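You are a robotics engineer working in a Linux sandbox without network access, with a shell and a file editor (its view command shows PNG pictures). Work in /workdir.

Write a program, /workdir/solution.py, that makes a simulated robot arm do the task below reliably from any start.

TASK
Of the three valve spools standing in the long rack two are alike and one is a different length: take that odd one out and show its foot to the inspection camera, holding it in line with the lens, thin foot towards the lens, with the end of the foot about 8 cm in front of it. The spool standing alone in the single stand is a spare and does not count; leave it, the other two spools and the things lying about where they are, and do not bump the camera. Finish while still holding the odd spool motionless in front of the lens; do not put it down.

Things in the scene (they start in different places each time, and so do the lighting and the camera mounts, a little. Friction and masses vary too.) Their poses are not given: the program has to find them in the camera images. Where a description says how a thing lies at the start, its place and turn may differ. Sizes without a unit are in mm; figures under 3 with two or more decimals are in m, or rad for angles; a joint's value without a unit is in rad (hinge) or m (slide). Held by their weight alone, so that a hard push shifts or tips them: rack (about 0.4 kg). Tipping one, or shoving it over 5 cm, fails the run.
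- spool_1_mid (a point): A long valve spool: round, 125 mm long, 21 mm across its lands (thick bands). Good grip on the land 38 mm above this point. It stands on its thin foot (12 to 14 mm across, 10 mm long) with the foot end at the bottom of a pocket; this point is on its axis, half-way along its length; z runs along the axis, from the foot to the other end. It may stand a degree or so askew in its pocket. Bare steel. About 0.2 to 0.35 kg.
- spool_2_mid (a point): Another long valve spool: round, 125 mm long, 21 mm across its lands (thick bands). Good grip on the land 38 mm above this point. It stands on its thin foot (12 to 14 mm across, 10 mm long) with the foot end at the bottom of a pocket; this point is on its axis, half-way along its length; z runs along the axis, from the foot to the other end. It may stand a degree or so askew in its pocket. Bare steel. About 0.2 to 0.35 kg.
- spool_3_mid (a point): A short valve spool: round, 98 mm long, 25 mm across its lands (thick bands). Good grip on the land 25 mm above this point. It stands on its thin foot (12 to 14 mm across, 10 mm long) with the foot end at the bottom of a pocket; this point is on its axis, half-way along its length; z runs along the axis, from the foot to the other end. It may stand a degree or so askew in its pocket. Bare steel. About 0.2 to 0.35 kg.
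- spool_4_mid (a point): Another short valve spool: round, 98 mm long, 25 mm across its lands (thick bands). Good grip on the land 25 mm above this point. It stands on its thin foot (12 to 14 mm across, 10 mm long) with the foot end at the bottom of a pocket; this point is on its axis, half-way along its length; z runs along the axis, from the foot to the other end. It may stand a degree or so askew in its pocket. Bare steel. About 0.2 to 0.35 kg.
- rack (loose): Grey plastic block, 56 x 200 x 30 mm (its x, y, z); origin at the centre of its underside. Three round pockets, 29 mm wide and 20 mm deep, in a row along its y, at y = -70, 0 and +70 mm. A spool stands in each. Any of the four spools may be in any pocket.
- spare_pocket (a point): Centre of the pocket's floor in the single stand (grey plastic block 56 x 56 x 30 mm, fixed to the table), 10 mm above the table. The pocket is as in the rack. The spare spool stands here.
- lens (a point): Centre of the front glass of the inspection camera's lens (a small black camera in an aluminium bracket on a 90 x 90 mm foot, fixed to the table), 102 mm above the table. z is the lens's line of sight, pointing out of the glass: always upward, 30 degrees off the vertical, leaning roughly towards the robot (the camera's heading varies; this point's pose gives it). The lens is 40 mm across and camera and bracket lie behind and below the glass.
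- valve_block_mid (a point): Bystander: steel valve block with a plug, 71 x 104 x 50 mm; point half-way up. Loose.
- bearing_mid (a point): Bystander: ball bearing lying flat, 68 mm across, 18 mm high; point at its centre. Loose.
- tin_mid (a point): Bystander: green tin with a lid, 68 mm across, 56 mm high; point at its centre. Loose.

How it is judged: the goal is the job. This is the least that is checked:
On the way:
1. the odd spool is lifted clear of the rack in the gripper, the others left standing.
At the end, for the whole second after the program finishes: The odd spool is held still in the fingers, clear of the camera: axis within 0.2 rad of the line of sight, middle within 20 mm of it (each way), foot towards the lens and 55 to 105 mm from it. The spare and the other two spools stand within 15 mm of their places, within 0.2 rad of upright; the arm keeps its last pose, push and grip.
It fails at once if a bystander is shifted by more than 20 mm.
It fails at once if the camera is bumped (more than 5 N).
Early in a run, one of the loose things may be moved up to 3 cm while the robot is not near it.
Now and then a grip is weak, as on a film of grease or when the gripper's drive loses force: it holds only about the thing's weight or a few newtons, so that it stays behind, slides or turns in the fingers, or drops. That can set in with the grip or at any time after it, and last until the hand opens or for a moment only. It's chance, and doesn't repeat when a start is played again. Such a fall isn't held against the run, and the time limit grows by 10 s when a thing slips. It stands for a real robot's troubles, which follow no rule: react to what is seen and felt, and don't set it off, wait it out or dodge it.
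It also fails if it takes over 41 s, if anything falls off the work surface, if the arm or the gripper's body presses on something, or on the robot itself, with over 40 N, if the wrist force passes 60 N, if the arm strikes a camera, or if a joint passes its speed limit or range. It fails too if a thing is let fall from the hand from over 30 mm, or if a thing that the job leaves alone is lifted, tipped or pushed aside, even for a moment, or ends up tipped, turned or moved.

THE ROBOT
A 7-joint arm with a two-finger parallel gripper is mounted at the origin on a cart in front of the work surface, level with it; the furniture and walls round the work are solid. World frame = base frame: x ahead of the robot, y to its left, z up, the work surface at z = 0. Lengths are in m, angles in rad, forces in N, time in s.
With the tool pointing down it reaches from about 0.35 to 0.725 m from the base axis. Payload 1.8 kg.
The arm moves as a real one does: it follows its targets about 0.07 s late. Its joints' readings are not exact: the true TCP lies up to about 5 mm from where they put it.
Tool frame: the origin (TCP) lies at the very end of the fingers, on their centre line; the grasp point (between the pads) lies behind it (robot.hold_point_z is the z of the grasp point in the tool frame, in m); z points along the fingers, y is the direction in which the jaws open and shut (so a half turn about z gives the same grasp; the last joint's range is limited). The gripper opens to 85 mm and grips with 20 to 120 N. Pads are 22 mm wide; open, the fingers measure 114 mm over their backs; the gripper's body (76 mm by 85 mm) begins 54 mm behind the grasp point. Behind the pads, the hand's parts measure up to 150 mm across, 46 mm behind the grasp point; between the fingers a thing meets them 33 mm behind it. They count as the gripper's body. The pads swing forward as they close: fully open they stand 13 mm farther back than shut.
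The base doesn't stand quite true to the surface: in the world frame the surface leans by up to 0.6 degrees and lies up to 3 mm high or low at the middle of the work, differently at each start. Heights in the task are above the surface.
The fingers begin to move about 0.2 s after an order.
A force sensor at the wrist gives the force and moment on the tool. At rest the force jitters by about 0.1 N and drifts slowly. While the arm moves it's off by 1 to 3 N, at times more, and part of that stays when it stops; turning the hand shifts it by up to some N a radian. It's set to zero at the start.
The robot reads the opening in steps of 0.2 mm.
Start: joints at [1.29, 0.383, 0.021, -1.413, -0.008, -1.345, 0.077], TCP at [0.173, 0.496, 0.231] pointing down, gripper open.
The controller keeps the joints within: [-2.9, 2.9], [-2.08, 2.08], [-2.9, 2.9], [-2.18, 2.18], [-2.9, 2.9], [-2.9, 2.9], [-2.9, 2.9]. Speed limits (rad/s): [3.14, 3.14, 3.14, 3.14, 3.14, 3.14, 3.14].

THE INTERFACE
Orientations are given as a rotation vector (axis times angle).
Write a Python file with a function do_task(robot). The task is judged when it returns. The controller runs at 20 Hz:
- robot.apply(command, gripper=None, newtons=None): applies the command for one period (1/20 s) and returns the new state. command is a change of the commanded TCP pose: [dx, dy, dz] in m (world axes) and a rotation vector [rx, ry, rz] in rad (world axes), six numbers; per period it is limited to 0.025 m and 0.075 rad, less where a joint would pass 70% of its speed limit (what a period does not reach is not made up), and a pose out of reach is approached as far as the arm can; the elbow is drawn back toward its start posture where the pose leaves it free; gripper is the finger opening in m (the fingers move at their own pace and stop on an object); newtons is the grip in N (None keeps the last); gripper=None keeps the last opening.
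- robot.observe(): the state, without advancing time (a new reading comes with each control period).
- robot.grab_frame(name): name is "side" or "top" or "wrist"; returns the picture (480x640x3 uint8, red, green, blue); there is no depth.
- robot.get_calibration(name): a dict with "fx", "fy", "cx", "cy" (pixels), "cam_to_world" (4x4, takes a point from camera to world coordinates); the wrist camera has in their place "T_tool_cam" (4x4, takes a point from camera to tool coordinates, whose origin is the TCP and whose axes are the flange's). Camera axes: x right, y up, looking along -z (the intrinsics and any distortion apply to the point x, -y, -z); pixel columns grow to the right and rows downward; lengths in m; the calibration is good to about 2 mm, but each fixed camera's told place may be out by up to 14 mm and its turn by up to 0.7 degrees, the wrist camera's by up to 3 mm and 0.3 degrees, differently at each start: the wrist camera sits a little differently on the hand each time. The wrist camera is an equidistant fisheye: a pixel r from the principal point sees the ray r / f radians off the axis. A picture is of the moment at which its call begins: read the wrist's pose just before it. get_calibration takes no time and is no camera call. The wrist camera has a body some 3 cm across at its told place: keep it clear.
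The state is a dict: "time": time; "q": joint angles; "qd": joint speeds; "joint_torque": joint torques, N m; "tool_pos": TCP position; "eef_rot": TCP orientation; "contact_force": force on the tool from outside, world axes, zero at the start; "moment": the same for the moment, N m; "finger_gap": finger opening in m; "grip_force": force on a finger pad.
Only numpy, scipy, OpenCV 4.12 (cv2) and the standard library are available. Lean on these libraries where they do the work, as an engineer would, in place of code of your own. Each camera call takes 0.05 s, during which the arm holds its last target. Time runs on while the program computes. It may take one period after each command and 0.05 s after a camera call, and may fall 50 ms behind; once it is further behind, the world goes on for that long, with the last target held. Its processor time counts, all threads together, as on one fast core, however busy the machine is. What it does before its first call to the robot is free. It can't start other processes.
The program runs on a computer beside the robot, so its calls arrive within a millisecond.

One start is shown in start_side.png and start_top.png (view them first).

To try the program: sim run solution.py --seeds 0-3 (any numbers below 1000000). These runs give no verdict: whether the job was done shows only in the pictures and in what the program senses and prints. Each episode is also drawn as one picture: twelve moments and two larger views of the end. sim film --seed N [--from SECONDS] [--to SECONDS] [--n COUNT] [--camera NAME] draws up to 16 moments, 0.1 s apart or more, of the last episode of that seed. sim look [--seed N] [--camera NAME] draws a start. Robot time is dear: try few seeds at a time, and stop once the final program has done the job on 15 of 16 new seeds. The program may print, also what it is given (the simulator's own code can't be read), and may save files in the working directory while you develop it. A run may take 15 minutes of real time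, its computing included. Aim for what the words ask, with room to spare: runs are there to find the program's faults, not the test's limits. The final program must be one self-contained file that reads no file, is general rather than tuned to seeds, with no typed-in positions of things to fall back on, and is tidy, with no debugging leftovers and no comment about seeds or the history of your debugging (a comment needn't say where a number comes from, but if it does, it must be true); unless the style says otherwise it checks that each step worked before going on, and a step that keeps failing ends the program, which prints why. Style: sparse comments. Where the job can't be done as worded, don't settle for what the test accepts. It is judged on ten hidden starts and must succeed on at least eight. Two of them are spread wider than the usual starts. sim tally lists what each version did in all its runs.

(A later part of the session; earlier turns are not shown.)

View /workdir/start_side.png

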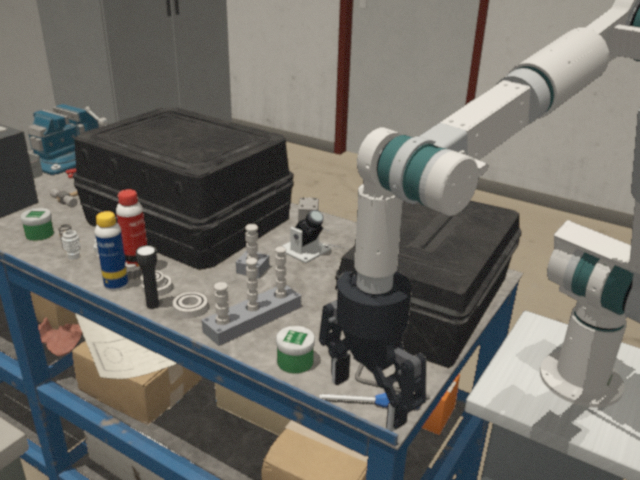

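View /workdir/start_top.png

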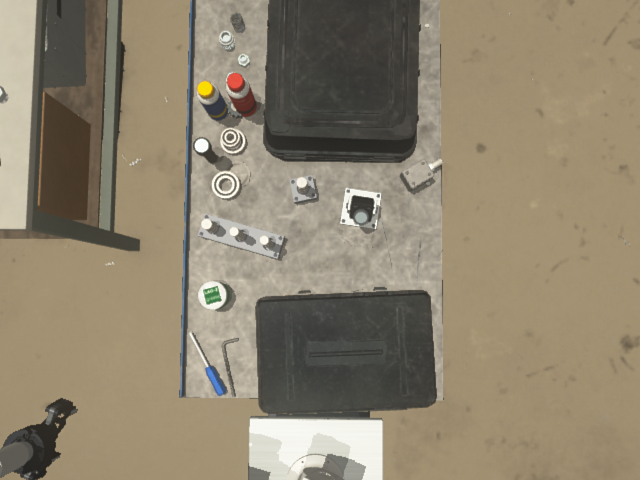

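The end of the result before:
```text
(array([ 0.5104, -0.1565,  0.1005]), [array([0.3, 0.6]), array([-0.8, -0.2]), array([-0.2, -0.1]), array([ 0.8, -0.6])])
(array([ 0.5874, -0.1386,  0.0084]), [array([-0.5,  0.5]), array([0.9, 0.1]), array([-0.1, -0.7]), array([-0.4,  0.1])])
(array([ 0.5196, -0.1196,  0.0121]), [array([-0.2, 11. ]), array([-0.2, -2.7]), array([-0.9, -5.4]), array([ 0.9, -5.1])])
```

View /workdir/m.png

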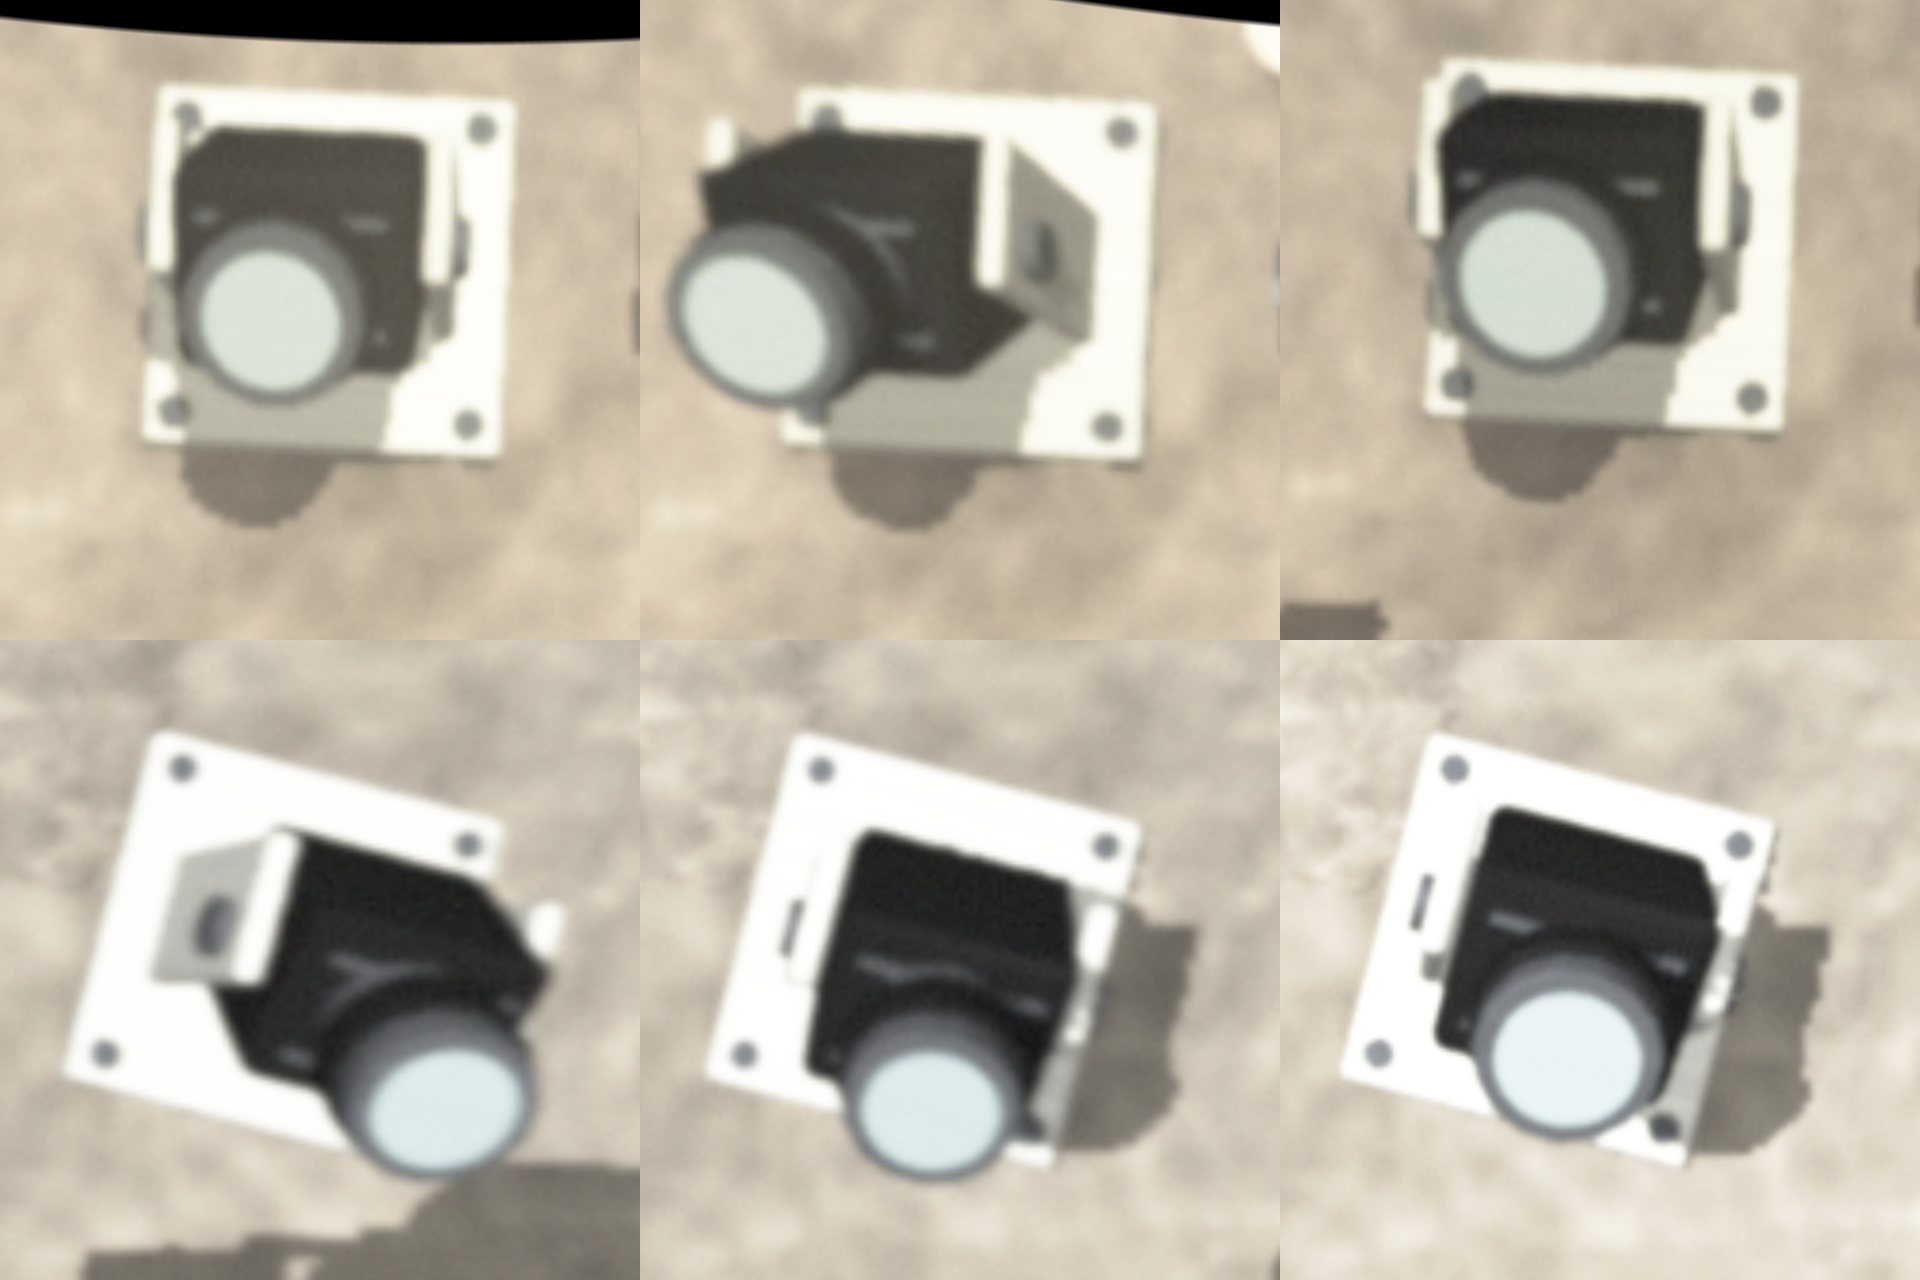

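```bash
cd /workdir; cat > vision.txt <<'E'
"""Take the odd valve spool out of the rack and show its foot to the inspection camera."""
from collections import namedtuple
from itertools import combinations, product

import cv2
import numpy as np
from scipy import ndimage, optimize
from scipy.spatial.transform import Rotation

cv2.setNumThreads(1)

Kind = namedtuple("Kind", "name length radius")
Spool = namedtuple("Spool", "kind top score")
KINDS = (Kind("long", 0.125, 0.0105), Kind("short", 0.098, 0.0125))
POCKET_FLOOR, POCKET_PITCH, RACK_HEIGHT = 0.010, 0.070, 0.030
LENS_HEIGHT, LENS_TILT, GLASS_RADIUS = 0.102, np.radians(30), 0.015
PLATE_HALF, PLATE_HEIGHT, PLATE_SETBACK, BOLT_OFFSET = 0.045, 0.008, 0.032, 0.037
STANDOFF = 0.080

UP = np.array([0.0, 0.0, 1.0])
WORK_X, WORK_Y = (0.40, 0.78), (-0.34, 0.34)
FINGER_ROW = 285  # the open fingers hide parts of the wrist picture below this row
DARK = 0.42  # black things, as a share of the bench's brightness


class Failure(Exception):
    pass


def unit(v):
    return v / np.linalg.norm(v, axis=-1, keepdims=True)


def ring(n):
    a = np.arange(n) * 2 * np.pi / n
    return np.c_[np.cos(a), np.sin(a), np.zeros(n)]


def grid(*axes):
    return np.stack(np.meshgrid(*axes, indexing="ij"), -1)


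def turn(axis, angle):
    return Rotation.from_euler(axis, angle)


def hand_down(yaw):
    return turn("z", yaw) * turn("x", np.pi)


def maximise(score, start, step):
    start = np.asarray(start, float)
    simplex = np.vstack([np.zeros(len(start)), np.eye(len(start))])
    fit = optimize.minimize(lambda u: -score(start + u * step), simplex[0], method="Nelder-Mead",
                            options=dict(initial_simplex=simplex, xatol=0.05, fatol=0.002, maxfev=150))
    return start + fit.x * step, -fit.fun


# ---------------------------------------------------------------- vision

class View:
    """A wrist picture and the pose it was taken from."""

    def __init__(self, image, calibration, state):
        self.tool_pos, self.tool_rot = np.array(state["tool_pos"]), Rotation.from_rotvec(state["eef_rot"])
        mount = np.array(calibration["T_tool_cam"])
        self.origin = self.tool_pos + self.tool_rot.apply(mount[:3, 3])
        self.axes = self.tool_rot.as_matrix() @ mount[:3, :3] * [1, -1, -1]
        self.focal = np.array([calibration["fx"], calibration["fy"]])
        self.centre = np.array([calibration["cx"], calibration["cy"]])
        self.grey = cv2.GaussianBlur(cv2.cvtColor(image, cv2.COLOR_RGB2GRAY).astype(np.float32), (0, 0), 0.7)
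        self.log = np.log(self.grey + 25)
        self.bench = np.percentile(self.grey[:FINGER_ROW:4, ::4], 75)

    def project(self, points):
        p = (points - self.origin) @ self.axes
        r = np.maximum(np.hypot(p[..., :1], p[..., 1:2]), 1e-9)
        return self.centre + self.focal * p[..., :2] * np.arctan2(r, p[..., 2:]) / r

    def rays(self, pixels):
        a = (pixels - self.centre) / self.focal
        r = np.maximum(np.linalg.norm(a, axis=-1, keepdims=True), 1e-9)
        return np.concatenate([a * np.sin(r) / r, np.cos(r)], -1) @ self.axes.T

    def at_height(self, pixels, z):
        d = self.rays(pixels)
        return self.origin + d * (z - self.origin[2]) / d[..., 2:]

    def sees(self, points):
        u = self.project(points)
        return (u > 3).all(-1) & (u < [self.grey.shape[1] - 4, FINGER_ROW]).all(-1)

    def sample(self, points, picture=None):
        u = self.project(points).astype(np.float32)
        flat = u.reshape(-1, u.shape[-2], 2)
        picture = self.log if picture is None else picture
        return cv2.remap(picture, flat, None, cv2.INTER_LINEAR, borderMode=cv2.BORDER_REPLICATE).reshape(u.shape[:-1])

    def contrast(self, bright, dark, scale=0.2):
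        """From -1 to 1: how well the picture steps down from the first points to the second."""
        return np.tanh((self.sample(bright) - self.sample(dark)) / scale).mean(-1)


RING = ring(32)


def disc_score(view, centre, radius):
    return view.contrast(centre + RING * (radius - 0.001), centre + RING * (radius + 0.001))


def disc_map(view, plane, radius):
    """How much each cell of an even, level grid looks like the centre of a bright disc."""
    cell = plane[1, 0, 0] - plane[0, 0, 0]
    picture = view.sample(plane)
    slope = [cv2.Sobel(picture, cv2.CV_32F, *order) / (8000 * cell) for order in ((0, 1), (1, 0))]
    size = np.hypot(*slope) + 0.03
    n = int(radius / cell) + 3
    offset = grid(*[np.arange(-n, n + 1.0)] * 2)
    r = np.maximum(np.linalg.norm(offset, axis=-1), 1e-6)
    weight = np.exp(-0.5 * ((r - radius / cell) / 0.7) ** 2)
    return sum(cv2.filter2D((slope[i] / size).astype(np.float32), -1, -offset[..., i] / r * weight / weight.sum())
               for i in range(2))


def find_tops(views):
    """Upright spools, by their top faces; height and width together tell the kind."""
    found = []
    for kind in KINDS:
        height = POCKET_FLOOR + kind.length
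        plane = grid(np.arange(*WORK_X, 0.0015), np.arange(*WORK_Y, 0.0015), [height])[:, :, 0]
        seen = np.array([v.sees(plane) for v in views])
        maps = np.array([ndimage.maximum_filter(disc_map(v, plane, kind.radius), 4) for v in views])
        votes = ndimage.gaussian_filter((maps * seen).sum(0) / np.maximum(seen.sum(0), 2), 1)
        peaks = np.argwhere((votes == ndimage.maximum_filter(votes, 13)) & (votes > 0.28))
        for i, j in sorted(peaks, key=lambda p: -votes[tuple(p)])[:6]:
            usable = [v for v, s in zip(views, seen[:, i, j]) if s]
            if len(usable) < 2:
                continue
            top, score = maximise(lambda p: np.mean([disc_score(v, p, kind.radius) for v in usable]),
                                  plane[i, j], 0.002)
            if score > 0.4 and abs(top[2] - height) < 0.011:
                found.append(Spool(kind, top, score))
    tops = []
    for spool in sorted(found, key=lambda s: -s.score):
        if all(np.linalg.norm((spool.top - t.top)[:2]) > 0.03 for t in tops):
            tops.append(spool)
    return tops


def find_odd(tops):
    """The odd spool of the best evenly spaced row of three, and the other two."""
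    rows = []
    for trio in combinations(tops, 3):
        for k in range(3):
            a, b, c = (trio[(k + i) % 3].top[:2] for i in range(3))
            even = np.linalg.norm(a + c - 2 * b) < 0.022 and abs(np.linalg.norm(a - c) - 2 * POCKET_PITCH) < 0.014
            if even and len({s.kind for s in trio}) == 2:
                rows.append(trio)
    if not rows:
        return None
    row = max(rows, key=lambda r: sum(s.score for s in r))
    return next(s for s in row if sum(t.kind == s.kind for t in row) == 1)


def glass_candidates(view):
    """Pixel centres of light ellipses of about the size of the lens's glass, with a dark rim."""
    found = []
    for level in np.array([0.35, 0.45, 0.55, 0.7, 0.85]) * view.bench:
        contours, _ = cv2.findContours((view.grey > level).astype(np.uint8), cv2.RETR_LIST, cv2.CHAIN_APPROX_NONE)
        for contour in contours:
            if not 30 < len(contour) < 200 or cv2.contourArea(contour, True) > 0:
                continue
            centre, axes, _ = cv2.fitEllipse(contour)
            point = view.at_height(np.array(centre), LENS_HEIGHT)
            radius = max(axes) / 2 / view.focal[0] * np.linalg.norm(point - view.origin)
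            filled = cv2.contourArea(contour) / (np.pi / 4 * axes[0] * axes[1] + 1e-9)
            if abs(radius - GLASS_RADIUS) < 0.004 and abs(filled - 1) < 0.04 and min(axes) > 0.5 * max(axes):
                if view.sees(point) and all(np.linalg.norm(point - p) > 0.01 for p in found):
                    found.append(point)
    return found


def lens_frame(heading):
    return turn("z", heading) * turn("y", -LENS_TILT)


def plate_score(views, x, y, heading):
    sides = ring(4)[:, None]
    along = np.roll(sides, 1, 0) * np.linspace(-0.042, 0.042, 12)[:, None]
    bolts = (sides + np.roll(sides, 1, 0)) * BOLT_OFFSET
    bright = np.vstack([*(along + sides * (PLATE_HALF - 0.0015)), *(bolts + ring(8) * 0.0055)])
    dark = np.vstack([*(along + sides * (PLATE_HALF + 0.0015)), *(bolts + ring(8) * 0.002)])
    bright, dark = (turn("z", heading).apply(p) + [x, y, PLATE_HEIGHT] for p in (bright, dark))
    return np.mean([v.contrast(bright, dark) for v in views])


def find_lens(views):
    """The centre of the glass and its line of sight, whose heading is that of the square foot."""
    candidates = []
    for point in (p for v in views for p in glass_candidates(v)):
        if all(np.linalg.norm(point - p) > 0.012 for p in candidates):
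            candidates.append(point)
    best = None
    for point in candidates:
        usable = [v for v in views if v.sees(point)]
        if len(usable) < 2:
            continue

        def glass_score(p, heading):
            rim = lens_frame(heading).apply(RING)
            return np.mean([v.contrast(p + rim * (GLASS_RADIUS - 0.0013), p + rim * (GLASS_RADIUS + 0.0013), 0.5)
                            for v in usable])

        def setback(heading):
            return PLATE_SETBACK * np.array([np.cos(heading), np.sin(heading)])

        radial = np.arctan2(point[1], point[0])
        glass, score = maximise(lambda p: glass_score(p, radial), point, 0.003)
        if score < 0.3 or abs(glass[2] - LENS_HEIGHT) > 0.014:
            continue
        nearest = sorted(usable, key=lambda v: np.linalg.norm(v.origin - glass))[:3]
        starts = [(*(glass[:2] + setback(h)), h) for h in radial + np.radians(np.arange(-60, 61, 3))]
        starts.sort(key=lambda p: -plate_score(nearest, *p))
        plate, plate_fit = max((maximise(lambda p: plate_score(nearest, *p), s, np.array([0.002, 0.002, 0.04]))
                                for s in starts[:2]), key=lambda fit: fit[1])
        glass, score = maximise(lambda p: glass_score(p, plate[2]), glass, 0.001)
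        print("lens", glass, score, plate, plate_fit, turn("z", -plate[2]).apply(np.r_[plate[:2] - glass[:2], 0]))  #DBG
        if plate_fit > 0.25 and np.linalg.norm(plate[:2] - glass[:2] - setback(plate[2])) < 0.009:
            if best is None or score + plate_fit > best[0]:
                best = score + plate_fit, glass, lens_frame(plate[2]).apply(UP)
    return best and best[1:]


def dark_obstacles(views, near):
    """Surface points of the black things round a place: the space that no view sees through."""
    span = np.arange(-0.13, 0.131, 0.005)
    cells = grid(near[0] + span, near[1] + span, np.arange(0.01, 0.2, 0.015))
    seen, free = np.zeros((2, *cells.shape[:3]), bool)
    for view in views:
        black = cv2.morphologyEx((view.grey < DARK * view.bench).astype(np.uint8), cv2.MORPH_CLOSE, np.ones((7, 7)))
        visible = view.sees(cells)
        seen |= visible
        free |= visible & (view.sample(cells, black) == 0)
    solid = np.logical_and.accumulate(~free, axis=2) & seen[:, :, :1]
    solid = ndimage.binary_opening(solid, np.ones((3, 3, 1)))
    return cells[solid & ~ndimage.binary_erosion(solid, border_value=1)]
E
cat > off.py <<'E'
import sys,time,pickle
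exec(open('vision.txt').read())
np.set_printoptions(precision=4,suppress=True,linewidth=150)
for f in sys.argv[1:]:
    r=pickle.load(open(f,'rb'))
    vs=[View(x[3],x[2],x[1]) for x in r if x[0]=='wrist'][:3]
    t=time.process_time(); tops=find_tops(vs); print(time.process_time()-t)
    for s in tops: print(s)
    o=find_odd(tops); print('odd',o)
    t=time.process_time(); print(find_lens(vs)); print(time.process_time()-t)
    t=time.process_time(); P=dark_obstacles(vs,o.top); print(len(P),time.process_time()-t)
    for z in np.unique(P[:,2])[::3]:
        q=P[(P[:,2]==z)&(P[:,0]<o.top[0])]
        if len(q): print(round(z,3),q[:,0].max(),end=' | ')
E
OPENBLAS_NUM_THREADS=1 python3 off.py d/r0.pk d/r1.pk
```

```text
0.25659285800000003
Spool(kind=Kind(name='short', length=0.098, radius=0.0125), top=array([0.6089, 0.0651, 0.104 ]), score=np.float64(0.6897268891334534))
Spool(kind=Kind(name='short', length=0.098, radius=0.0125), top=array([ 0.508 , -0.0009,  0.1097]), score=np.float64(0.6656987071037292))
Spool(kind=Kind(name='short', length=0.098, radius=0.0125), top=array([ 0.5076, -0.0709,  0.109 ]), score=np.float64(0.6639034748077393))
Spool(kind=Kind(name='long', length=0.125, radius=0.0105), top=array([ 0.5077, -0.1402,  0.1369]), score=np.float64(0.6019753813743591))
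odd Spool(kind=Kind(name='long', length=0.125, radius=0.0105), top=array([ 0.5077, -0.1402,  0.1369]), score=np.float64(0.6019753813743591))
lens [0.6098 0.0656 0.099 ] 0.427297979593277 [ 0.6427  0.0631 -0.0464] 0.6467850804328918 [ 0.033 -0.001  0.   ]
(array([0.6098, 0.0656, 0.099 ]), array([-0.4995,  0.0232,  0.866 ]))
0.06271246799999997
396 0.014210230999999962
0.01 0.43767997364843203 | 0.055 0.402679973648432 | 0.25389766599999997
Spool(kind=Kind(name='long', length=0.125, radius=0.0105), top=array([0.5225, 0.2381, 0.1315]), score=np.float64(0.804384708404541))
Spool(kind=Kind(name='short', length=0.098, radius=0.0125), top=array([ 0.5092, -0.1575,  0.0996]), score=np.float64(0.6989749073982239))
Spool(kind=Kind(name='short', length=0.098, radius=0.0125), top=array([0.5092, 0.1679, 0.1062]), score=np.float64(0.6856548190116882))
Spool(kind=Kind(name='long', length=0.125, radius=0.0105), top=array([0.4956, 0.0987, 0.1343]), score=np.float64(0.6792213916778564))
Spool(kind=Kind(name='short', length=0.098, radius=0.0125), top=array([0.6579, 0.0288, 0.1073]), score=np.float64(0.58698570728302))
Spool(kind=Kind(name='long', length=0.125, radius=0.0105), top=array([ 0.4496, -0.092 ,  0.1347]), score=np.float64(0.4987435042858124))
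odd Spool(kind=Kind(name='short', length=0.098, radius=0.0125), top=array([0.5092, 0.1679, 0.1062]), score=np.float64(0.6856548190116882))
lens [ 0.5093 -0.158   0.0997] 0.47560915350914 [ 0.543  -0.1658 -0.2605] 0.6652866005897522 [0.0346 0.0012 0.    ]
(array([ 0.5093, -0.158 ,  0.0997]), array([-0.4831,  0.1288,  0.866 ]))
0.05750626400000003
295 0.013796480999999972
0.01 0.42423301123258406 | 0.055 0.42423301123258406 | 0.1 0.42423301123258406 |
```

```bash
cd /workdir; cat > off2.py <<'E'
import sys,time,pickle
exec(open('vision.txt').read())
rows=[]
for f in sys.argv[1:]:
    r=pickle.load(open(f,'rb'))
    vs=[View(x[3],x[2],x[1]) for x in r if x[0]=='wrist'][:3]
    row=[]
    for v in vs:
        g=v.grey/v.bench; print(v.bench)
        o=cv2.cvtColor(v.grey.astype('u1'),8); o[g<0.55]=(0,200,0); o[g<0.45]=(255,0,0); o[g<0.35]=(0,0,255);row.append(o)
    rows.append(np.hstack(row))
    P,n=find_lens(vs)
    rim=lens_frame(np.arctan2(-n[1],-n[0])).apply(RING)
    print([(r,round(float(np.mean([v.sample(P+rim*r/1000,v.grey).mean() for v in vs])))) for r in range(10,22)])
cv2.imwrite('m.png',np.vstack(rows))
E
python3 off2.py d/r0.pk d/r1.pk
```

View /workdir/m.png

```text
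184.41548
201.31082
200.97632
lens [0.60980866 0.06563942 0.09902854] 0.427297979593277 [ 0.64271121  0.06312315 -0.04643589] 0.6467850804328918 [ 0.03298388 -0.00098624  0.        ]
[(10, 218), (11, 214), (12, 205), (13, 188), (14, 167), (15, 147), (16, 134), (17, 129), (18, 130), (19, 134), (20, 138), (21, 140)]
178.0351
200.87706
200.97705
lens [ 0.50929913 -0.1580395   0.09972181] 0.47560915350914 [ 0.54301354 -0.16575604 -0.26045469] 0.6652866005897522 [0.03456448 0.00122584 0.        ]
[(10, 222), (11, 218), (12, 207), (13, 188), (14, 164), (15, 142), (16, 129), (17, 125), (18, 128), (19, 134), (20, 139), (21, 142)]
```

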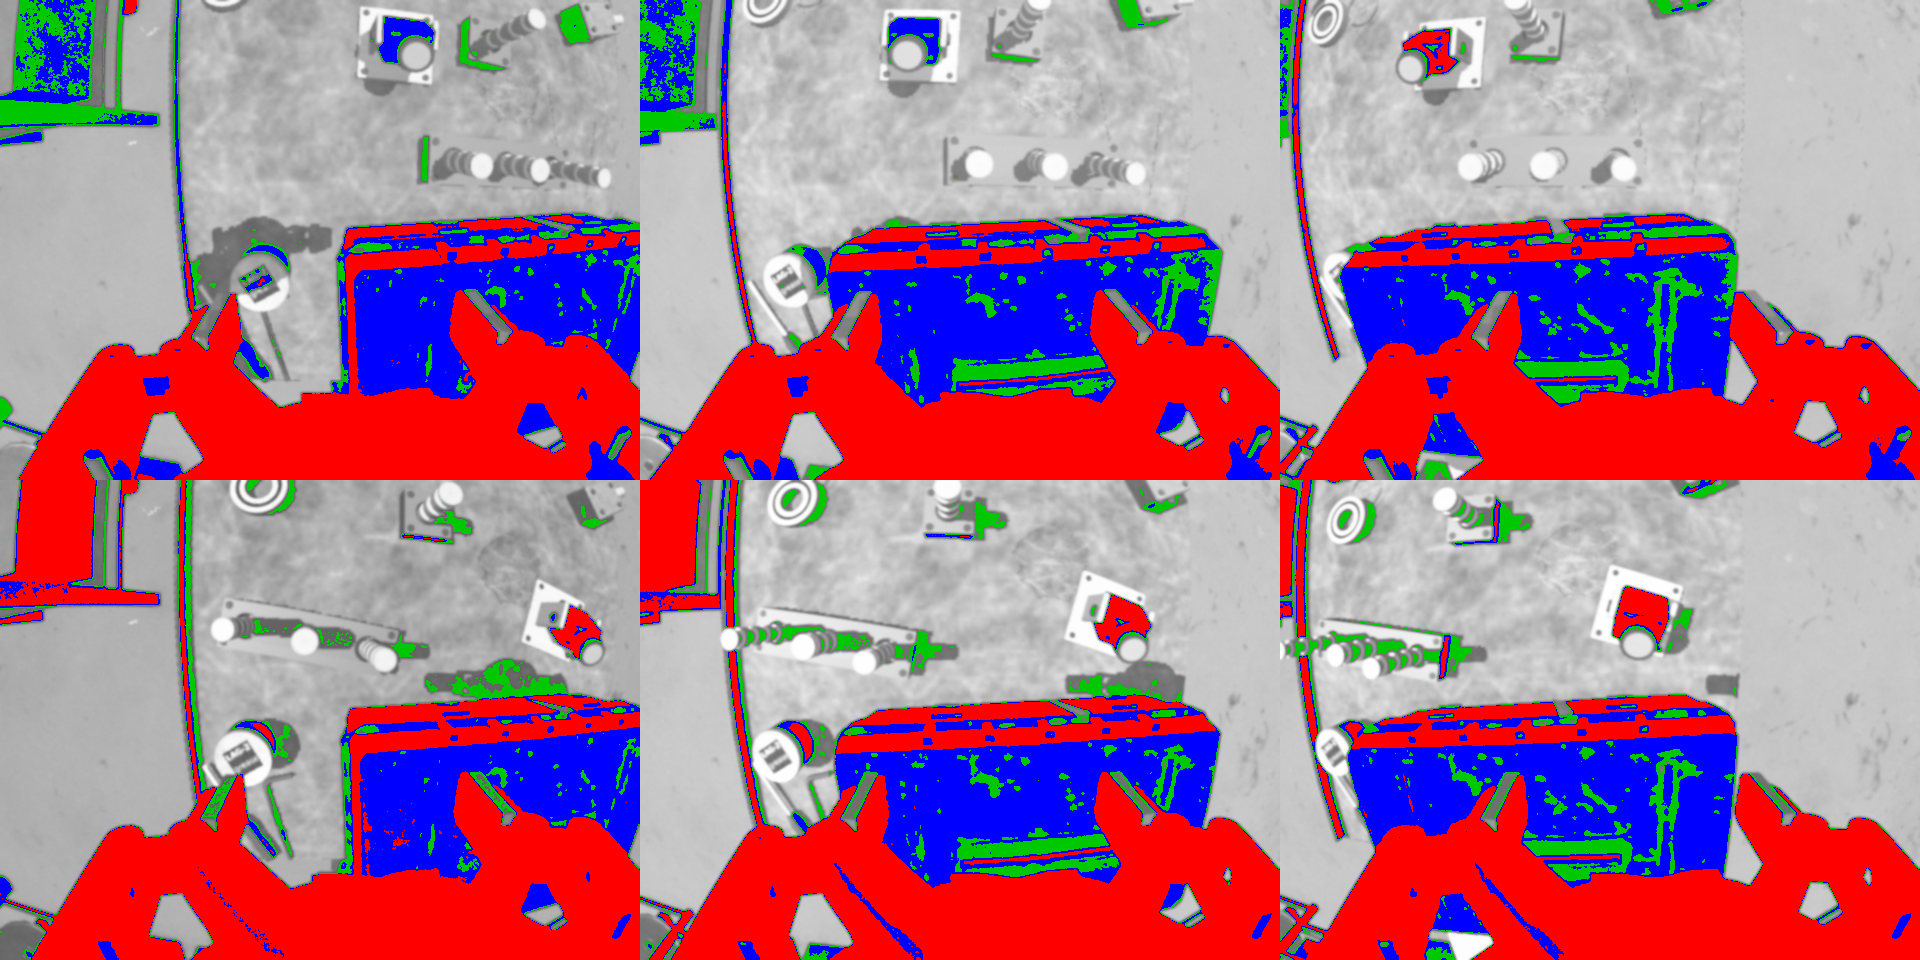

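```bash
cd /workdir; sed -i 's/np.radians(30), 0.015/np.radians(30), 0.014/; s/0.045, 0.008, 0.032, 0.037/0.045, 0.008, 0.033, 0.037/; s/^DARK = 0.42/DARK = 0.5/; s/np.ones((7, 7))/np.ones((11, 11))/' vision.txt
python3 - <<'E'
s=open('vision.txt').read()
s=s.replace("""            if score > 0.4 and abs(top[2] - height) < 0.011:""","""            light = max(v.sample(top + RING * 0.005, v.grey).mean() / v.bench for v in usable)
            if score > 0.4 and light > 0.65 and abs(top[2] - height) < 0.011:""")
open('vision.txt','w').write(s)
E
cat > motion.txt <<'E'


# ---------------------------------------------------------------- planning

OPENING, GRIP = 0.044, 80
GRIP_DEPTH = 0.022  # of the grasp point below the spool's top
# Half of the hand at OPENING, as boxes in the tool frame: centre, half size.
HAND = np.array([
    [[0, 0.029, -0.018], [0.012, 0.008, 0.018]],
    [[0, 0.036, -0.048], [0.018, 0.018, 0.012]],
    [[0, 0.038, -0.070], [0.019, 0.023, 0.010]],
    [[0, 0.040, -0.095], [0.019, 0.028, 0.015]],
    [[0, 0.000, -0.135], [0.038, 0.043, 0.062]],
    [[0.066, 0.000, -0.142], [0.020, 0.035, 0.020]],
])


def column(top, radius):
    heights = np.arange(top[2], RACK_HEIGHT, -0.008)
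    return (np.c_[np.tile(top[:2], (len(heights), 1)), heights][:, None] + ring(8) * radius).reshape(-1, 3)


def clearance(pos, rot, obstacles):
    local = rot.inv().apply(obstacles - pos)
    local[:, 1] = abs(local[:, 1])
    gap = abs(local[:, None] - HAND[:, 0]) - HAND[:, 1]
    return (np.linalg.norm(np.maximum(gap, 0), axis=-1) + np.minimum(gap.max(-1), 0)).min()


def plan_grasp(point, obstacles, hold):
    """The hand's turn that leaves most room round it, upright and facing outward where it can."""
    radial = np.arctan2(point[1], point[0])
    options = []
    for yaw, lean in product(np.radians(np.arange(-90, 91, 10)), np.radians([0, 10, 20])):
        rot = hand_down(radial + yaw) * turn("y", -lean)
        room = clearance(point - rot.apply(hold), rot, obstacles)
        options.append((min(room, 0.022) - 0.003 * abs(yaw) - 0.012 * lean, room, rot))
    print("plan", [(round(o[1], 3)) for o in options], np.argmax([o[0] for o in options]))  #DBG
    return max(options, key=lambda o: o[0])[1:]


# ---------------------------------------------------------------- motion

class Arm:
    def __init__(self, robot):
        self.robot = robot
        self.calibration = robot.get_calibration("wrist")
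        self.hold = np.array([0, 0, robot.hold_point_z])

    def pose(self):
        state = self.robot.observe()
        return np.array(state["tool_pos"]), Rotation.from_rotvec(state["eef_rot"])

    def look(self):
        state = self.robot.observe()
        return View(self.robot.grab_frame("wrist"), self.calibration, state)

    def wait(self, periods, **grip):
        for _ in range(periods):
            state = self.robot.apply(np.zeros(6), **grip)
        return state

    def error(self, pos, rot):
        here, turned = self.pose()
        return np.r_[pos - here, (rot * turned.inv()).as_rotvec()]

    def move(self, pos, rot, speed=0.3, settle=4):
        change = self.error(pos, rot)
        distance, angle = np.linalg.norm(change[:3]), np.linalg.norm(change[3:])
        seconds = max(1.5 * distance / speed, 1.5 * angle / 1.3, np.sqrt(3 * distance), 0.15)
        u = np.linspace(0, 1, int(np.ceil(seconds * 20)) + 1)
        for share in np.diff(u * u * (3 - 2 * u)):
            self.robot.apply(change * share)
        self.wait(settle)

    def trim(self, pos, rot, tolerance=0.0012):
        for _ in range(4):
            error = self.error(pos, rot)
            print("  trim", error)  #DBG
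            if np.linalg.norm(error[:3]) < tolerance and np.linalg.norm(error[3:]) < 0.012:
                return
            self.move(pos, rot)


def do_task(robot):
    arm = Arm(robot)
    pos, rot = arm.pose()
    arm.move(np.array([0.26, 0.44, 0.31]), hand_down(0.9), 0.4, 0)
    views = []
    for x, y in [(0.50, 0.17), (0.53, 0.0), (0.50, -0.17), (0.42, 0.0)]:
        arm.move(np.array([x, y, 0.30]), hand_down(0), 0.4)
        views.append(arm.look())
    lens, sight = find_lens(views)
    tops = [s for s in find_tops(views) if np.linalg.norm(s.top - lens) > 0.04]
    for s in tops: print(s)
    odd = find_odd(tops)
    obstacles = np.vstack([dark_obstacles(views, odd.top), column(lens + [0.02, 0, 0.01], 0.05)] + [column(s.top, s.kind.radius) for s in tops if s is not odd])
    point = odd.top - GRIP_DEPTH * UP
    room, rot = plan_grasp(point, obstacles, arm.hold)
    print("odd", odd, room, robot.observe()["time"])
    arm.wait(1, gripper=OPENING)
    pos = point - rot.apply(arm.hold)
    arm.move(np.r_[pos[:2], 0.22], rot)
    arm.look()
    arm.move(np.r_[pos[:2], 0.155], rot)
    v = arm.look()
    xy, score = maximise(lambda p: disc_score(v, np.r_[p, odd.top[2]], odd.kind.radius), odd.top[:2], 0.002)
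    print("close look", xy - odd.top[:2], score)
    pos[:2] += xy - odd.top[:2]
    arm.trim(np.r_[pos[:2], 0.155], rot)
    arm.move(pos, rot, 0.12)
    arm.trim(pos, rot)
    arm.look()
    for i in range(16):
        s = arm.wait(1, gripper=0.0, newtons=GRIP)
        print(s["time"], s["finger_gap"], s["grip_force"], s["contact_force"])
    arm.look()
    here, turned = arm.pose()
    foot = turned.inv().apply(np.r_[xy, odd.top[2] - odd.kind.length] - here)
    axis = turned.inv().apply(UP)
    arm.move(pos + 0.05 * UP, rot); arm.look()
    arm.move(pos + 0.18 * UP, rot); arm.look()
    s = robot.observe(); print(s["time"], s["finger_gap"], s["grip_force"], s["contact_force"], s["moment"])
    final = Rotation.align_vectors([sight], [UP])[0] * rot
    target = lens + STANDOFF * sight - final.apply(foot)
    arm.move(target + 0.025 * UP, final); arm.look()
    arm.move(target, final)
    arm.trim(target, final)
    arm.look()
    s = robot.observe(); print(s["time"], s["finger_gap"], s["grip_force"], s["contact_force"], s["moment"], s["q"])
E
cat > hook.txt <<'E'


import pickle, os
np.set_printoptions(precision=4, suppress=True, linewidth=150)
_real = do_task
class _Rec:
    def __init__(s, r): s.r = r; s.rec = []; s.log = []; s.hold_point_z = r.hold_point_z
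    def observe(s): return s.r.observe()
    def get_calibration(s, n): return s.r.get_calibration(n)
    def apply(s, c, gripper=None, newtons=None):
        st = s.r.apply(c, gripper=gripper, newtons=newtons); s.log.append((np.array(c), st)); return st
    def grab_frame(s, n):
        st = s.r.observe(); im = s.r.grab_frame(n); s.rec.append((n, st, s.r.get_calibration(n), im)); return im
def do_task(robot):
    r = _Rec(robot)
    try: _real(r)
    finally:
        k = len([f for f in os.listdir('d') if f[0] == 'r']); print('saved', k)
        pickle.dump(r.rec, open(f'd/r{k}.pk', 'wb')); pickle.dump(r.log, open(f'd/l{k}.pk', 'wb'))
E
cat vision.txt motion.txt hook.txt > dev.py; sim run dev.py --seeds 1-3
```

```text
seed 1: stopped at 0.65 s: the program stopped with an error, or used up its computing time (0.65 s)
  peaks (forces smoothed over 0.04 s; joint_speed as a share of its limit): {'wrist_N': 2.13, 'joint_speed': 0.14}
  printed:
    Traceback (most recent call last):
      File "/workdir/dev.py", line 393, in do_task
        try: _real(r)
             ~~~~~^^^
      File "/workdir/dev.py", line 335, in do_task
        arm.move(np.array([0.26, 0.44, 0.31]), hand_down(0.9), 0.4, 0)
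        ~~~~~~~~^^^^^^^^^^^^^^^^^^^^^^^^^^^^^^^^^^^^^^^^^^^^^^^^^^^^^^
      File "/workdir/dev.py", line 321, in move
        self.wait(settle)
        ~~~~~~~~~^^^^^^^^
      File "/workdir/dev.py", line 308, in wait
        return state
               ^^^^^
    UnboundLocalError: cannot access local variable 'state' where it is not associated with a value
    saved 3
seed 2: stopped at 0.65 s: the program stopped with an error, or used up its computing time (0.65 s)
  peaks (forces smoothed over 0.04 s; joint_speed as a share of its limit): {'wrist_N': 2.35, 'joint_speed': 0.14}
  printed:
    Traceback (most recent call last):
      File "/workdir/dev.py", line 393, in do_task
        try: _real(r)
             ~~~~~^^^
      File "/workdir/dev.py", line 335, in do_task
        arm.move(np.array([0.26, 0.44, 0.31]), hand_down(0.9), 0.4, 0)
        ~~~~~~~~^^^^^^^^^^^^^^^^^^^^^^^^^^^^^^^^^^^^^^^^^^^^^^^^^^^^^^
      File "/workdir/dev.py", line 321, in move
        self.wait(settle)
        ~~~~~~~~~^^^^^^^^
      File "/workdir/dev.py", line 308, in wait
        return state
               ^^^^^
    UnboundLocalError: cannot access local variable 'state' where it is not associated with a value
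    saved 2
seed 3: stopped at 0.65 s: the program stopped with an error, or used up its computing time (0.65 s)
  peaks (forces smoothed over 0.04 s; joint_speed as a share of its limit): {'wrist_N': 2.69, 'joint_speed': 0.14}
  printed:
    Traceback (most recent call last):
      File "/workdir/dev.py", line 393, in do_task
        try: _real(r)
             ~~~~~^^^
      File "/workdir/dev.py", line 335, in do_task
        arm.move(np.array([0.26, 0.44, 0.31]), hand_down(0.9), 0.4, 0)
        ~~~~~~~~^^^^^^^^^^^^^^^^^^^^^^^^^^^^^^^^^^^^^^^^^^^^^^^^^^^^^^
      File "/workdir/dev.py", line 321, in move
        self.wait(settle)
        ~~~~~~~~~^^^^^^^^
      File "/workdir/dev.py", line 308, in wait
        return state
               ^^^^^
    UnboundLocalError: cannot access local variable 'state' where it is not associated with a value
    saved 4
seed 1 drawn, picture: /workdir/pics/film_6_1.png
seed 2 drawn, picture: /workdir/pics/film_6_2.png
seed 3 drawn, picture: /workdir/pics/film_6_3.png
3 run
```

```bash
cd /workdir; rm d/*[234].pk; python3 - <<'E'
s=open('motion.txt').read()
s=s.replace("""            state = self.robot.apply(np.zeros(6), **grip)
        return state""","""            self.robot.apply(np.zeros(6), **grip)
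        return self.robot.observe()""")
open('motion.txt','w').write(s)
s=open('hook.txt').read()
s=s.replace("k = len([f for f in os.listdir('d') if f[0] == 'r'])","k = int(robot.get_calibration('top')['cx'] * 1e5) % 10000")
open('hook.txt','w').write(s)
E
cat vision.txt motion.txt hook.txt > dev.py; sim run dev.py --seeds 1-3
```

```text
seed 1: ran (16.03 s, 0.43 s of it while the program computed)
  peaks (forces smoothed over 0.04 s; joint_speed as a share of its limit): {'wrist_N': 4.75, 'joint_speed': 0.32}
  printed:
    lens [0.6089 0.0649 0.1022] 0.500053346157074 [ 0.6431  0.0632 -0.0367] 0.6199167370796204 [ 0.0343 -0.0004  0.    ]
    Spool(kind=Kind(name='long', length=0.125, radius=0.0105), top=array([ 0.656 , -0.0489,  0.135 ]), score=np.float64(0.6963441967964172))
    Spool(kind=Kind(name='short', length=0.098, radius=0.0125), top=array([ 0.508 , -0.0011,  0.1094]), score=np.float64(0.6076560616493225))
    Spool(kind=Kind(name='long', length=0.125, radius=0.0105), top=array([ 0.5077, -0.1407,  0.1366]), score=np.float64(0.5835525989532471))
    Spool(kind=Kind(name='short', length=0.098, radius=0.0125), top=array([ 0.5077, -0.0705,  0.1098]), score=np.float64(0.5799388885498047))
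    Spool(kind=Kind(name='long', length=0.125, radius=0.0105), top=array([0.4283, 0.1414, 0.133 ]), score=np.float64(0.4008830189704895))
    plan [np.float64(-0.0), np.float64(-0.003), np.float64(-0.006), np.float64(0.001), np.float64(-0.001), np.float64(-0.002), np.float64(0.001), np.float64(0.002), np.float64(0.003), np.float64(-0.0), np.float64(0.003), np.float64(0.006), np.float64(0.001), np.float64(0.006), np.float64(0.01), np.float64(0.004), np.float64(0.01), np.float64(0.016), np.float64(0.008), np.float64(0.016), np.float64(0.022), np.float64(0.014), np.float64(0.021), np.float64(0.019), np.float64(0.017), np.float64(0.018), np.float64(0.017), np.float64(0.019), np.float64(0.019), np.float64(0.019), np.float64(0.02), np.float64(0.02), np.float64(0.02), np.float64(0.02), np.float64(0.02), np.float64(0.018), np.float64(0.019), np.float64(0.019), np.float64(0.015), np.float64(0.018), np.float64(0.019), np.float64(0.015), np.float64(0.014), np.float64(0.02), np.float64(0.016), np.float64(0.013), np.float64(0.02), np.float64(0.02), np.float64(0.004), np.float64(0.013), np.float64(0.02), np.float64(0.002), np.float64(0.006), np.float64(0.013), np.float64(-0.0), np.float64(0.003), np.float64(0.006)] 30
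    odd Spool(kind=Kind(name='long', length=0.125, radius=0.0105), top=array([ 0.5077, -0.1407,  0.1366]), score=np.float64(0.5835525989532471)) 0.020404788772094427 5.6833
    close look [-0.      0.0017] 0.6409861445426941
      trim [-0.0002  0.0019 -0.0013  0.0008 -0.0002  0.0012]
      trim [ 0.0007  0.0002  0.0017 -0.0005 -0.0028  0.0009]
      trim [-0.0002  0.0001 -0.0008  0.0006  0.002  -0.    ]
      trim [-0.     -0.0001 -0.0002 -0.0004  0.0003  0.0002]
    9.3833 0.044043 0.0 [-1.9486  0.1552  0.0885]
    9.4333 0.044043 0.0 [-1.3887  0.2245  0.1039]
    9.4833 0.044043 0.0 [-1.655   0.3649  0.0245]
    9.5333 0.044043 0.0 [-1.7462  0.1475  0.0125]
    9.5833 0.03816 0.0 [-1.7412  0.1742 -0.0225]
    9.6333 0.030687 0.0 [-1.4069  0.3362 -0.1599]
    9.6833 0.023214 0.0 [-1.5635 -0.2071  0.066 ]
    9.7333 0.017807999999999997 78.0879668192938 [-1.3075 -0.5076  1.2549]
    9.7833 0.017807999999999997 77.95744409071631 [-1.5054 -0.097   2.5755]
    9.8333 0.017807999999999997 78.07377130753594 [-1.3863  0.0606  3.4437]
    9.8833 0.017807999999999997 78.07553284394089 [-1.8016 -0.0285  3.5593]
    9.9333 0.017807999999999997 78.12789911578875 [-1.8391  0.2245  3.6718]
    9.9833 0.017807999999999997 78.10608761734329 [-2.0188  0.0508  2.9839]
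    10.0333 0.017807999999999997 78.13559525791788 [-1.838  -0.2446  2.9394]
    10.0833 0.017807999999999997 78.1575559132034 [-1.7124 -0.3762  2.8848]
    10.1333 0.017807999999999997 78.17266231868416 [-1.9331 -0.4575  2.4491]
    11.7833 0.017807999999999997 78.05619419596042 [-1.5432 -0.074  -3.0485] [-0.0338  0.0269 -0.0061]
      trim [ 0.0003  0.0013  0.0018  0.0041 -0.002  -0.002 ]
      trim [ 0.0006 -0.001   0.0013  0.0009 -0.0013 -0.0031]
      trim [-0.0008  0.0007 -0.0009 -0.0006  0.0008  0.0021]
      trim [-0.     -0.0002 -0.0003  0.0006 -0.0003 -0.0004]
    14.7333 0.017807999999999997 78.07697244803421 [-2.2076  0.3574 -3.2084] [ 0.0322  0.609  -0.0034] [ 0.322   0.0943 -0.0386 -1.8985 -0.2534 -0.6642  0.5417]
    saved 6470
seed 2: ran (18.2 s, 0.45 s of it while the program computed)
  peaks (forces smoothed over 0.04 s; joint_speed as a share of its limit): {'wrist_N': 5.23, 'joint_speed': 0.29}
  printed:
    lens [ 0.5093 -0.1565  0.1016] 0.5927176475524902 [ 0.543  -0.1652 -0.2587] 0.6356423497200012 [0.0347 0.0003 0.    ]
    Spool(kind=Kind(name='long', length=0.125, radius=0.0105), top=array([0.5225, 0.2372, 0.1342]), score=np.float64(0.7880842089653015))
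    Spool(kind=Kind(name='short', length=0.098, radius=0.0125), top=array([0.6577, 0.0294, 0.1084]), score=np.float64(0.7216938138008118))
    Spool(kind=Kind(name='short', length=0.098, radius=0.0125), top=array([0.5091, 0.1684, 0.1071]), score=np.float64(0.637046217918396))
    Spool(kind=Kind(name='long', length=0.125, radius=0.0105), top=array([0.4959, 0.0987, 0.1362]), score=np.float64(0.522362470626831))
    plan [np.float64(0.014), np.float64(0.004), np.float64(-0.007), np.float64(0.008), np.float64(-0.002), np.float64(-0.007), np.float64(0.005), np.float64(0.0), np.float64(-0.001), np.float64(0.006), np.float64(-0.001), np.float64(-0.006), np.float64(0.0), np.float64(-0.004), np.float64(-0.005), np.float64(-0.002), np.float64(-0.002), np.float64(-0.001), np.float64(-0.001), np.float64(-0.001), np.float64(-0.001), np.float64(-0.002), np.float64(-0.002), np.float64(-0.002), np.float64(-0.001), np.float64(-0.005), np.float64(-0.005), np.float64(0.006), np.float64(-0.003), np.float64(-0.005), np.float64(0.005), np.float64(0.001), np.float64(-0.003), np.float64(0.006), np.float64(-0.001), np.float64(-0.006), np.float64(0.013), np.float64(0.003), np.float64(-0.007), np.float64(0.018), np.float64(0.008), np.float64(-0.003), np.float64(0.022), np.float64(0.012), np.float64(0.001), np.float64(0.022), np.float64(0.012), np.float64(0.001), np.float64(0.021), np.float64(0.011), np.float64(0.0), np.float64(0.019), np.float64(0.008), np.float64(-0.002), np.float64(0.014), np.float64(0.004), np.float64(-0.007)] 42
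    odd Spool(kind=Kind(name='short', length=0.098, radius=0.0125), top=array([0.5091, 0.1684, 0.1071]), score=np.float64(0.637046217918396)) 0.02178045273559122 5.7
    close look [0.0021 0.0006] 0.5633646249771118
      trim [ 0.0011  0.0003 -0.001  -0.0015  0.0006  0.0038]
      trim [ 0.0022  0.0009  0.0021  0.002  -0.005   0.    ]
      trim [-0.0008 -0.0005 -0.0008 -0.0011  0.0017  0.0003]
      trim [-0.0003 -0.     -0.0003  0.      0.0004  0.    ]
      trim [ 0.0001  0.0001 -0.      0.0002  0.0001 -0.0001]
    10.6 0.044043 0.0 [-0.2852 -0.1862  0.1254]
    10.65 0.044043 0.0 [-0.0402 -0.206   0.0322]
    10.7 0.044043 0.0 [ 0.2009  0.0219 -0.011 ]
    10.75 0.044043 0.0 [ 0.0168 -0.0697 -0.2043]
    10.8 0.03816 0.0 [-0.0983 -0.2184  0.2008]
    10.85 0.030687 0.0 [ 0.0093 -0.3328 -0.0419]
    10.9 0.023372999999999998 20.861230425071824 [-0.5236 -0.0543  5.474 ]
    10.95 0.021942 78.79720871996597 [ 0.1754 -0.4429  6.0945]
    11.0 0.021942 78.60999636111501 [ 0.5923 -0.203   4.0569]
    11.05 0.021942 78.44941082397327 [ 0.8765 -0.2645  3.1857]
    11.1 0.021942 78.4447282925521 [ 1.0076 -0.1889  2.5238]
    11.15 0.021942 78.43988405507844 [ 0.7497 -0.455   2.4736]
    11.2 0.021942 78.4897963359208 [ 0.5111 -0.242   3.2661]
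    11.25 0.021942 78.49812701940209 [ 0.0906 -0.3069  3.0502]
    11.3 0.021942 78.49411017034754 [-0.0417 -0.4295  3.5505]
    11.35 0.021942 78.48768244004305 [ 0.0478 -0.5347  3.7049]
    13.0 0.021942 78.4396884285934 [ 0.0995 -0.2818 -3.1211] [0.002  0.0258 0.001 ]
      trim [-0.0022 -0.0043  0.0005 -0.0001  0.0006 -0.0089]
      trim [ 0.0034  0.0086  0.0006  0.0008 -0.0007  0.0187]
      trim [-0.0026 -0.0087  0.0011 -0.0014 -0.0029 -0.0175]
      trim [ 0.0021  0.0037  0.0002  0.0003 -0.0011  0.0074]
    16.9 0.021942 78.44699232307399 [-0.4444 -0.4388 -1.9515] [0.1558 0.5995 0.0092] [ 0.0946 -0.0032 -0.2986 -2.0481 -0.0532 -0.5703 -1.3575]
    saved 6470
seed 3: stopped at 5.25 s: the program stopped with an error, or used up its computing time (5.25 s)
  peaks (forces smoothed over 0.04 s; joint_speed as a share of its limit): {'wrist_N': 3.03, 'joint_speed': 0.26}
  printed:
    Traceback (most recent call last):
      File "/workdir/dev.py", line 393, in do_task
        try: _real(r)
             ~~~~~^^^
      File "/workdir/dev.py", line 340, in do_task
        lens, sight = find_lens(views)
        ^^^^^^^^^^^
    TypeError: cannot unpack non-iterable NoneType object
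    saved 6470
seed 1 drawn, picture: /workdir/pics/film_9_1.png
seed 2 drawn, picture: /workdir/pics/film_9_2.png
seed 3 drawn, picture: /workdir/pics/film_9_3.png
3 run
```

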